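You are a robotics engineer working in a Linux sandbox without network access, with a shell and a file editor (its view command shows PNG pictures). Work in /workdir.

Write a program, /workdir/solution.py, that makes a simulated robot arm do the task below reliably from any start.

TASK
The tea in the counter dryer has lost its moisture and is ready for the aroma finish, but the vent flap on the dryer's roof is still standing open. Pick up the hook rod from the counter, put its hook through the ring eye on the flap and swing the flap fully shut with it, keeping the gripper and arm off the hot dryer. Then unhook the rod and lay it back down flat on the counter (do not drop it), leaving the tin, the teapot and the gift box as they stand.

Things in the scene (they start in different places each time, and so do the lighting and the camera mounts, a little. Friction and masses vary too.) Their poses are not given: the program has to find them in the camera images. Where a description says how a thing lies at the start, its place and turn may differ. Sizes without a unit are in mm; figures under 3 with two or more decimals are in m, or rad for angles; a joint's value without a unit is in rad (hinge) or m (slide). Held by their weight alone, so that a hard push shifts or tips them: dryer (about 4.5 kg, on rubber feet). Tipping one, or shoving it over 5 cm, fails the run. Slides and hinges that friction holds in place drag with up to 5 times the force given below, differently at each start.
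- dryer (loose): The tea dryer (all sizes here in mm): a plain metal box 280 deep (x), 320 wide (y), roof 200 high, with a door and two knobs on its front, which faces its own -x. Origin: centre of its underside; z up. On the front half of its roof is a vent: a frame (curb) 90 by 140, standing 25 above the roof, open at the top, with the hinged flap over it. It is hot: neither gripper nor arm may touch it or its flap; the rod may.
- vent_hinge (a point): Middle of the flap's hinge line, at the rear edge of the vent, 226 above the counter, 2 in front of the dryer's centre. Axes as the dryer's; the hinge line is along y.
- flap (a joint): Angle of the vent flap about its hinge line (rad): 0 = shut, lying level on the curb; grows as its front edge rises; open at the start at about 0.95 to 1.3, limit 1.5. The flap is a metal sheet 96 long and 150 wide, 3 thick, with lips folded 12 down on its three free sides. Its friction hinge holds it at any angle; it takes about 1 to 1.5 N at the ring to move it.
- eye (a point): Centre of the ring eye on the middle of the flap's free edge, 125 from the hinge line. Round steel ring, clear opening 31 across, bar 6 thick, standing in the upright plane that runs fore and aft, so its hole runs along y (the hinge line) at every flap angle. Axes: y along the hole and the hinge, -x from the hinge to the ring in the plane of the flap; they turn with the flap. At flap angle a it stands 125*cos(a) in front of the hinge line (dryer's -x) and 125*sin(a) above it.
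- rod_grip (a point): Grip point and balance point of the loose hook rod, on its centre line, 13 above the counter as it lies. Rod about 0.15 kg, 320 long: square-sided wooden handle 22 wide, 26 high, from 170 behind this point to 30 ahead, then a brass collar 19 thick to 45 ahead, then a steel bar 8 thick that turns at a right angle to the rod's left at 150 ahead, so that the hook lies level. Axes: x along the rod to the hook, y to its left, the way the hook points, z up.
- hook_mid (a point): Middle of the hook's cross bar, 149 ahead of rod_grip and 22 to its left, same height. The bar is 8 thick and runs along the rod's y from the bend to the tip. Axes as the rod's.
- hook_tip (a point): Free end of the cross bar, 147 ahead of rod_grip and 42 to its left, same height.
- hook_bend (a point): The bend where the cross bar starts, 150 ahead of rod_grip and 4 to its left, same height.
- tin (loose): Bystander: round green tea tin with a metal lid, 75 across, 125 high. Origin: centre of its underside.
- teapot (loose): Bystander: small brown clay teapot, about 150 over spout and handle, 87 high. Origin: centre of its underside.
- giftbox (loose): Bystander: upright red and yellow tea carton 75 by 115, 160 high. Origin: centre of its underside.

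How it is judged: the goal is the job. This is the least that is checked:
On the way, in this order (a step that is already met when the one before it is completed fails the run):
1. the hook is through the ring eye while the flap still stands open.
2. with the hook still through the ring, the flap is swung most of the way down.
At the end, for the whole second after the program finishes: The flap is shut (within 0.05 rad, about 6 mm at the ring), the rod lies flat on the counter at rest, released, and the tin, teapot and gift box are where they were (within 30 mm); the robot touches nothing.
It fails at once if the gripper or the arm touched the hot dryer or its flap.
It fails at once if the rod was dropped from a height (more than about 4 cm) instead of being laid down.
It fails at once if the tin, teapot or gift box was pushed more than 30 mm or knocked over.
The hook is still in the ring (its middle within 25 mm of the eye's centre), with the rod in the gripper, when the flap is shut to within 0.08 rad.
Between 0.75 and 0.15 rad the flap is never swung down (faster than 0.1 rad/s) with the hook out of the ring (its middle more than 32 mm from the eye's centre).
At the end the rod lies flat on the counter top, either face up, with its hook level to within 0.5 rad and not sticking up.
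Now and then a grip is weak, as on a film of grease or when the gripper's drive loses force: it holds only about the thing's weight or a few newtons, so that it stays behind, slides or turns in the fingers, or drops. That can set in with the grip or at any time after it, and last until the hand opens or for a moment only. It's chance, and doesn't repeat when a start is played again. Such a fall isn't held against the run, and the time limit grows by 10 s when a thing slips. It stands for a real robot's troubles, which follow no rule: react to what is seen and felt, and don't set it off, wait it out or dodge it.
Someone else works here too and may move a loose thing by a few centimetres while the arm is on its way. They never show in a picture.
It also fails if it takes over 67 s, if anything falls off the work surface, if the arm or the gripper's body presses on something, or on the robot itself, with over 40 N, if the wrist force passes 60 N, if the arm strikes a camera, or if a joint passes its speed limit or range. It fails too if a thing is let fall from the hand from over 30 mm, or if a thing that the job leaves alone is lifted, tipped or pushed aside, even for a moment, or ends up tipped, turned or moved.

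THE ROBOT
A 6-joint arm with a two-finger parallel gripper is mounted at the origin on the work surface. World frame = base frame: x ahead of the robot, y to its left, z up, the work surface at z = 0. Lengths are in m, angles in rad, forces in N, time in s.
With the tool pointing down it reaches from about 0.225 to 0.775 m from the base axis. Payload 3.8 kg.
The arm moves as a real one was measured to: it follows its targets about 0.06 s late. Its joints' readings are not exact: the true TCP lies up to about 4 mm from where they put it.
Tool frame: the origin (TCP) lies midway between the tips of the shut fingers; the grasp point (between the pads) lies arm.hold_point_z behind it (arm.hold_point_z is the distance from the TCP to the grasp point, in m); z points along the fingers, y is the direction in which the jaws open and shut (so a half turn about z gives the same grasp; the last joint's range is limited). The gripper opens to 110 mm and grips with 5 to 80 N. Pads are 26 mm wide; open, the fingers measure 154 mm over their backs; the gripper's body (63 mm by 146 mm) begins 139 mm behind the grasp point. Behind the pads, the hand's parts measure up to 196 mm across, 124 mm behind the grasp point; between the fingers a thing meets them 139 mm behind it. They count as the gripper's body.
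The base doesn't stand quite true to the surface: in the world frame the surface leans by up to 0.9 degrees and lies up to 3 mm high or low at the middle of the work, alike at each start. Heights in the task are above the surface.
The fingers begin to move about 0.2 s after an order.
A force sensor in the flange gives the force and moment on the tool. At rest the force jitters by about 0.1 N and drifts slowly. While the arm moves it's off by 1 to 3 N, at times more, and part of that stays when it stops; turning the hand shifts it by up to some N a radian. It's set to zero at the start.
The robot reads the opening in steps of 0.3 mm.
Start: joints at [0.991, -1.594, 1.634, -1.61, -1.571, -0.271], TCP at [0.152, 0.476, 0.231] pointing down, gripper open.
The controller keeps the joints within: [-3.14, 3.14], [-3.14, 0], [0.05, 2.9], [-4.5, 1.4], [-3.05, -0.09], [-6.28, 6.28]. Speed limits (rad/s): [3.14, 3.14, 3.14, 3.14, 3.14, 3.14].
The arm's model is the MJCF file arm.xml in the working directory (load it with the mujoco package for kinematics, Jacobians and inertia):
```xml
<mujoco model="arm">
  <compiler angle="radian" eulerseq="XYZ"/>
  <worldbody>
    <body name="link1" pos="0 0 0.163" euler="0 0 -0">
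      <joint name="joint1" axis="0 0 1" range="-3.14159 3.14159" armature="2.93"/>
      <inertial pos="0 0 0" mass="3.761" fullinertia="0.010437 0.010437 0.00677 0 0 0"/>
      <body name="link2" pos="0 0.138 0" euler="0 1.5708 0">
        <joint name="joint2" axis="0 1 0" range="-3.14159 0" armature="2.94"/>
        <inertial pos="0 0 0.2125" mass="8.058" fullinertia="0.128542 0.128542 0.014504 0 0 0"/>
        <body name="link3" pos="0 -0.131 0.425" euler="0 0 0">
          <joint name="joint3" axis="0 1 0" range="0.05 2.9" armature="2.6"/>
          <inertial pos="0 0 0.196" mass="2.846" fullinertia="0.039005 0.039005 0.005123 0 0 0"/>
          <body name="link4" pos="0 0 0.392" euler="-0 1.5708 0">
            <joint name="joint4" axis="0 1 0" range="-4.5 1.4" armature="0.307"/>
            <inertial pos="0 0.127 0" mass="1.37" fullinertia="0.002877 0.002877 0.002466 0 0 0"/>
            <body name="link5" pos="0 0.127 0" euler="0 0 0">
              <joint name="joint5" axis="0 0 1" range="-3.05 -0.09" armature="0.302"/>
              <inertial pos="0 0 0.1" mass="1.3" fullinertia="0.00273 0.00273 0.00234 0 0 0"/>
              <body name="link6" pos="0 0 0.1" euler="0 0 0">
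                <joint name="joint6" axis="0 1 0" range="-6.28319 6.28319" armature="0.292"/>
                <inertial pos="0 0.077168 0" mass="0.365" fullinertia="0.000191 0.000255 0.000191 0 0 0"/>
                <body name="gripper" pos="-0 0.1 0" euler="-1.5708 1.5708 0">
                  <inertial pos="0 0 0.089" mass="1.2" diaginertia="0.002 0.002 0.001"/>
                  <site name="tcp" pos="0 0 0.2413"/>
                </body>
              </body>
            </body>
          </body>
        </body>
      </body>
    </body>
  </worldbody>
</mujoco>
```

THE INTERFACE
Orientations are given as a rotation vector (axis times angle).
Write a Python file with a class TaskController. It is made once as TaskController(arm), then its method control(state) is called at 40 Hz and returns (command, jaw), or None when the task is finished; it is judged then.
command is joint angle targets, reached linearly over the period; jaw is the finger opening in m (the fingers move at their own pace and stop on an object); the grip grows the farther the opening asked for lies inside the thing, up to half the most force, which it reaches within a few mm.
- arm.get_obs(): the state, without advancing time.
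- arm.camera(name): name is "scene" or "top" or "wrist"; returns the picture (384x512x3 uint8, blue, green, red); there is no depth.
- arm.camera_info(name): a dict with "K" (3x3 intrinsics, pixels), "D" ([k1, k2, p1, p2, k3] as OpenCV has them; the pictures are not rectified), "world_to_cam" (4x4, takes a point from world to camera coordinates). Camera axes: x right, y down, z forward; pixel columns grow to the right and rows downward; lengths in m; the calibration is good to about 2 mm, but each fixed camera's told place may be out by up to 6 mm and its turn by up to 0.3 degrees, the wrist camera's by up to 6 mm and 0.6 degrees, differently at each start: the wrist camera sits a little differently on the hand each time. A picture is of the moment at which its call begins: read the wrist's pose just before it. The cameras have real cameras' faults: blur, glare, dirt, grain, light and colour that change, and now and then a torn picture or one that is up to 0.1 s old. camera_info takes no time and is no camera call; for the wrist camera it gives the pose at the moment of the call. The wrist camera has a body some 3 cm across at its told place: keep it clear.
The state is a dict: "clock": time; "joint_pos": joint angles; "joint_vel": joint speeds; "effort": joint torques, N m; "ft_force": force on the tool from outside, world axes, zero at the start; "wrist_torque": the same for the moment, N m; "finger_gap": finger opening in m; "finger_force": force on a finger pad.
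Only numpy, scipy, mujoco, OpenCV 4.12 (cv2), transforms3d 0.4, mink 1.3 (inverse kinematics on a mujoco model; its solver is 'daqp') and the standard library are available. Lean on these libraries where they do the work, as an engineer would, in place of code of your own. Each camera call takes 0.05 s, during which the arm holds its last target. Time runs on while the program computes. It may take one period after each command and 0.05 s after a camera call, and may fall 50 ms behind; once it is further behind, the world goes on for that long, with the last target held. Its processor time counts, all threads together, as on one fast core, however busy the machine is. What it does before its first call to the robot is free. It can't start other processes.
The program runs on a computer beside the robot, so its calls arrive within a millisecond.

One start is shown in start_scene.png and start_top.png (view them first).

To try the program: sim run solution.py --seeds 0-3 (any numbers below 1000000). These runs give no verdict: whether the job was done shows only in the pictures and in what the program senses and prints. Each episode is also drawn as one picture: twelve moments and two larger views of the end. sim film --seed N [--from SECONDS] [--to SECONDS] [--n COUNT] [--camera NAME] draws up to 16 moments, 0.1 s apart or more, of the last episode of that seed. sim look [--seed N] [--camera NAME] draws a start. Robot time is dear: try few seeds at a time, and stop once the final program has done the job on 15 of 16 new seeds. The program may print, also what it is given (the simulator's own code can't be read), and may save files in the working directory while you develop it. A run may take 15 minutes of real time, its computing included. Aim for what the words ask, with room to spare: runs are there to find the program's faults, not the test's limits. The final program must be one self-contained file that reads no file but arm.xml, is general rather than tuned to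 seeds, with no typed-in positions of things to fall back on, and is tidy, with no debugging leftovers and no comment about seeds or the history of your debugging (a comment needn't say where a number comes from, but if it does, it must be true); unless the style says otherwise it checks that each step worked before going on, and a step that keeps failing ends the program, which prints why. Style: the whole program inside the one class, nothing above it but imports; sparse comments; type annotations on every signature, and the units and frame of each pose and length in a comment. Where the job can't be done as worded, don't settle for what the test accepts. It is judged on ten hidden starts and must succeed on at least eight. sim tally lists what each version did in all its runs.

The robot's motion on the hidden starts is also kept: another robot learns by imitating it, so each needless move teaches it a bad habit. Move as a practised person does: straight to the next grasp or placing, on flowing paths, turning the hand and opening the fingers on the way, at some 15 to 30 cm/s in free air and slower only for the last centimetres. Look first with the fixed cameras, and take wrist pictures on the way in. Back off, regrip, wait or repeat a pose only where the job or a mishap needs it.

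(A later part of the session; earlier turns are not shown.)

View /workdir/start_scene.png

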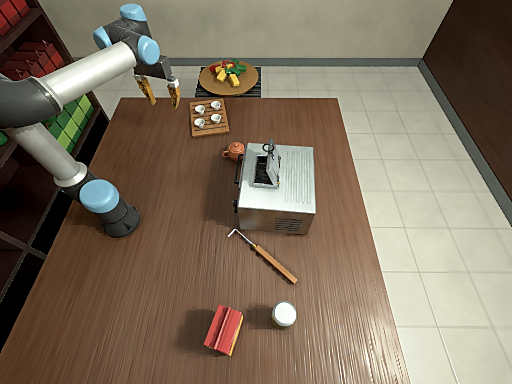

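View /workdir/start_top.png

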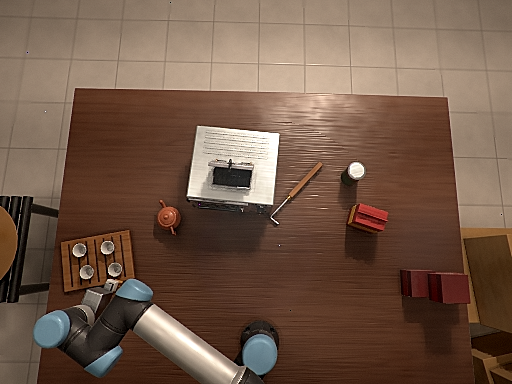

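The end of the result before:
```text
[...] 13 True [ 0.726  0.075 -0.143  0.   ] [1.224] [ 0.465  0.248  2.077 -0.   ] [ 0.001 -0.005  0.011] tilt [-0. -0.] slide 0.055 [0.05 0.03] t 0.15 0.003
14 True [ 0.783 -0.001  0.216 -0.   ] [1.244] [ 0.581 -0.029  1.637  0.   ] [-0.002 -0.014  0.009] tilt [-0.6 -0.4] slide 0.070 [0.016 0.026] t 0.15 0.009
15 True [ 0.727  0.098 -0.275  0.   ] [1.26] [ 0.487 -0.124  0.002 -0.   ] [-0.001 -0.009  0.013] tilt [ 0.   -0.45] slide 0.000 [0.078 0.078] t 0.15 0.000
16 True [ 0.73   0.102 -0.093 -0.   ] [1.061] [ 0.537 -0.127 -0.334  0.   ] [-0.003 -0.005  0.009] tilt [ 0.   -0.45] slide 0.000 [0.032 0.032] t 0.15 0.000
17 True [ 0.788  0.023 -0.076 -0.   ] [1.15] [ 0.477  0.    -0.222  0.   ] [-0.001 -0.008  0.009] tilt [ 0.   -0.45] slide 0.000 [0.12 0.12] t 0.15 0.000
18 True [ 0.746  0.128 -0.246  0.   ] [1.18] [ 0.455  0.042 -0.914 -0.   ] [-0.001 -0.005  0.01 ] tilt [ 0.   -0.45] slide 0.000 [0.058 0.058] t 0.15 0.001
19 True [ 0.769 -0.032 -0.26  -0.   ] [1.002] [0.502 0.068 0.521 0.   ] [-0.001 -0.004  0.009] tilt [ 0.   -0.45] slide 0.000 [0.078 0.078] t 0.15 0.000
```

View /workdir/pics/z.png

View /workdir/pics/z2.png

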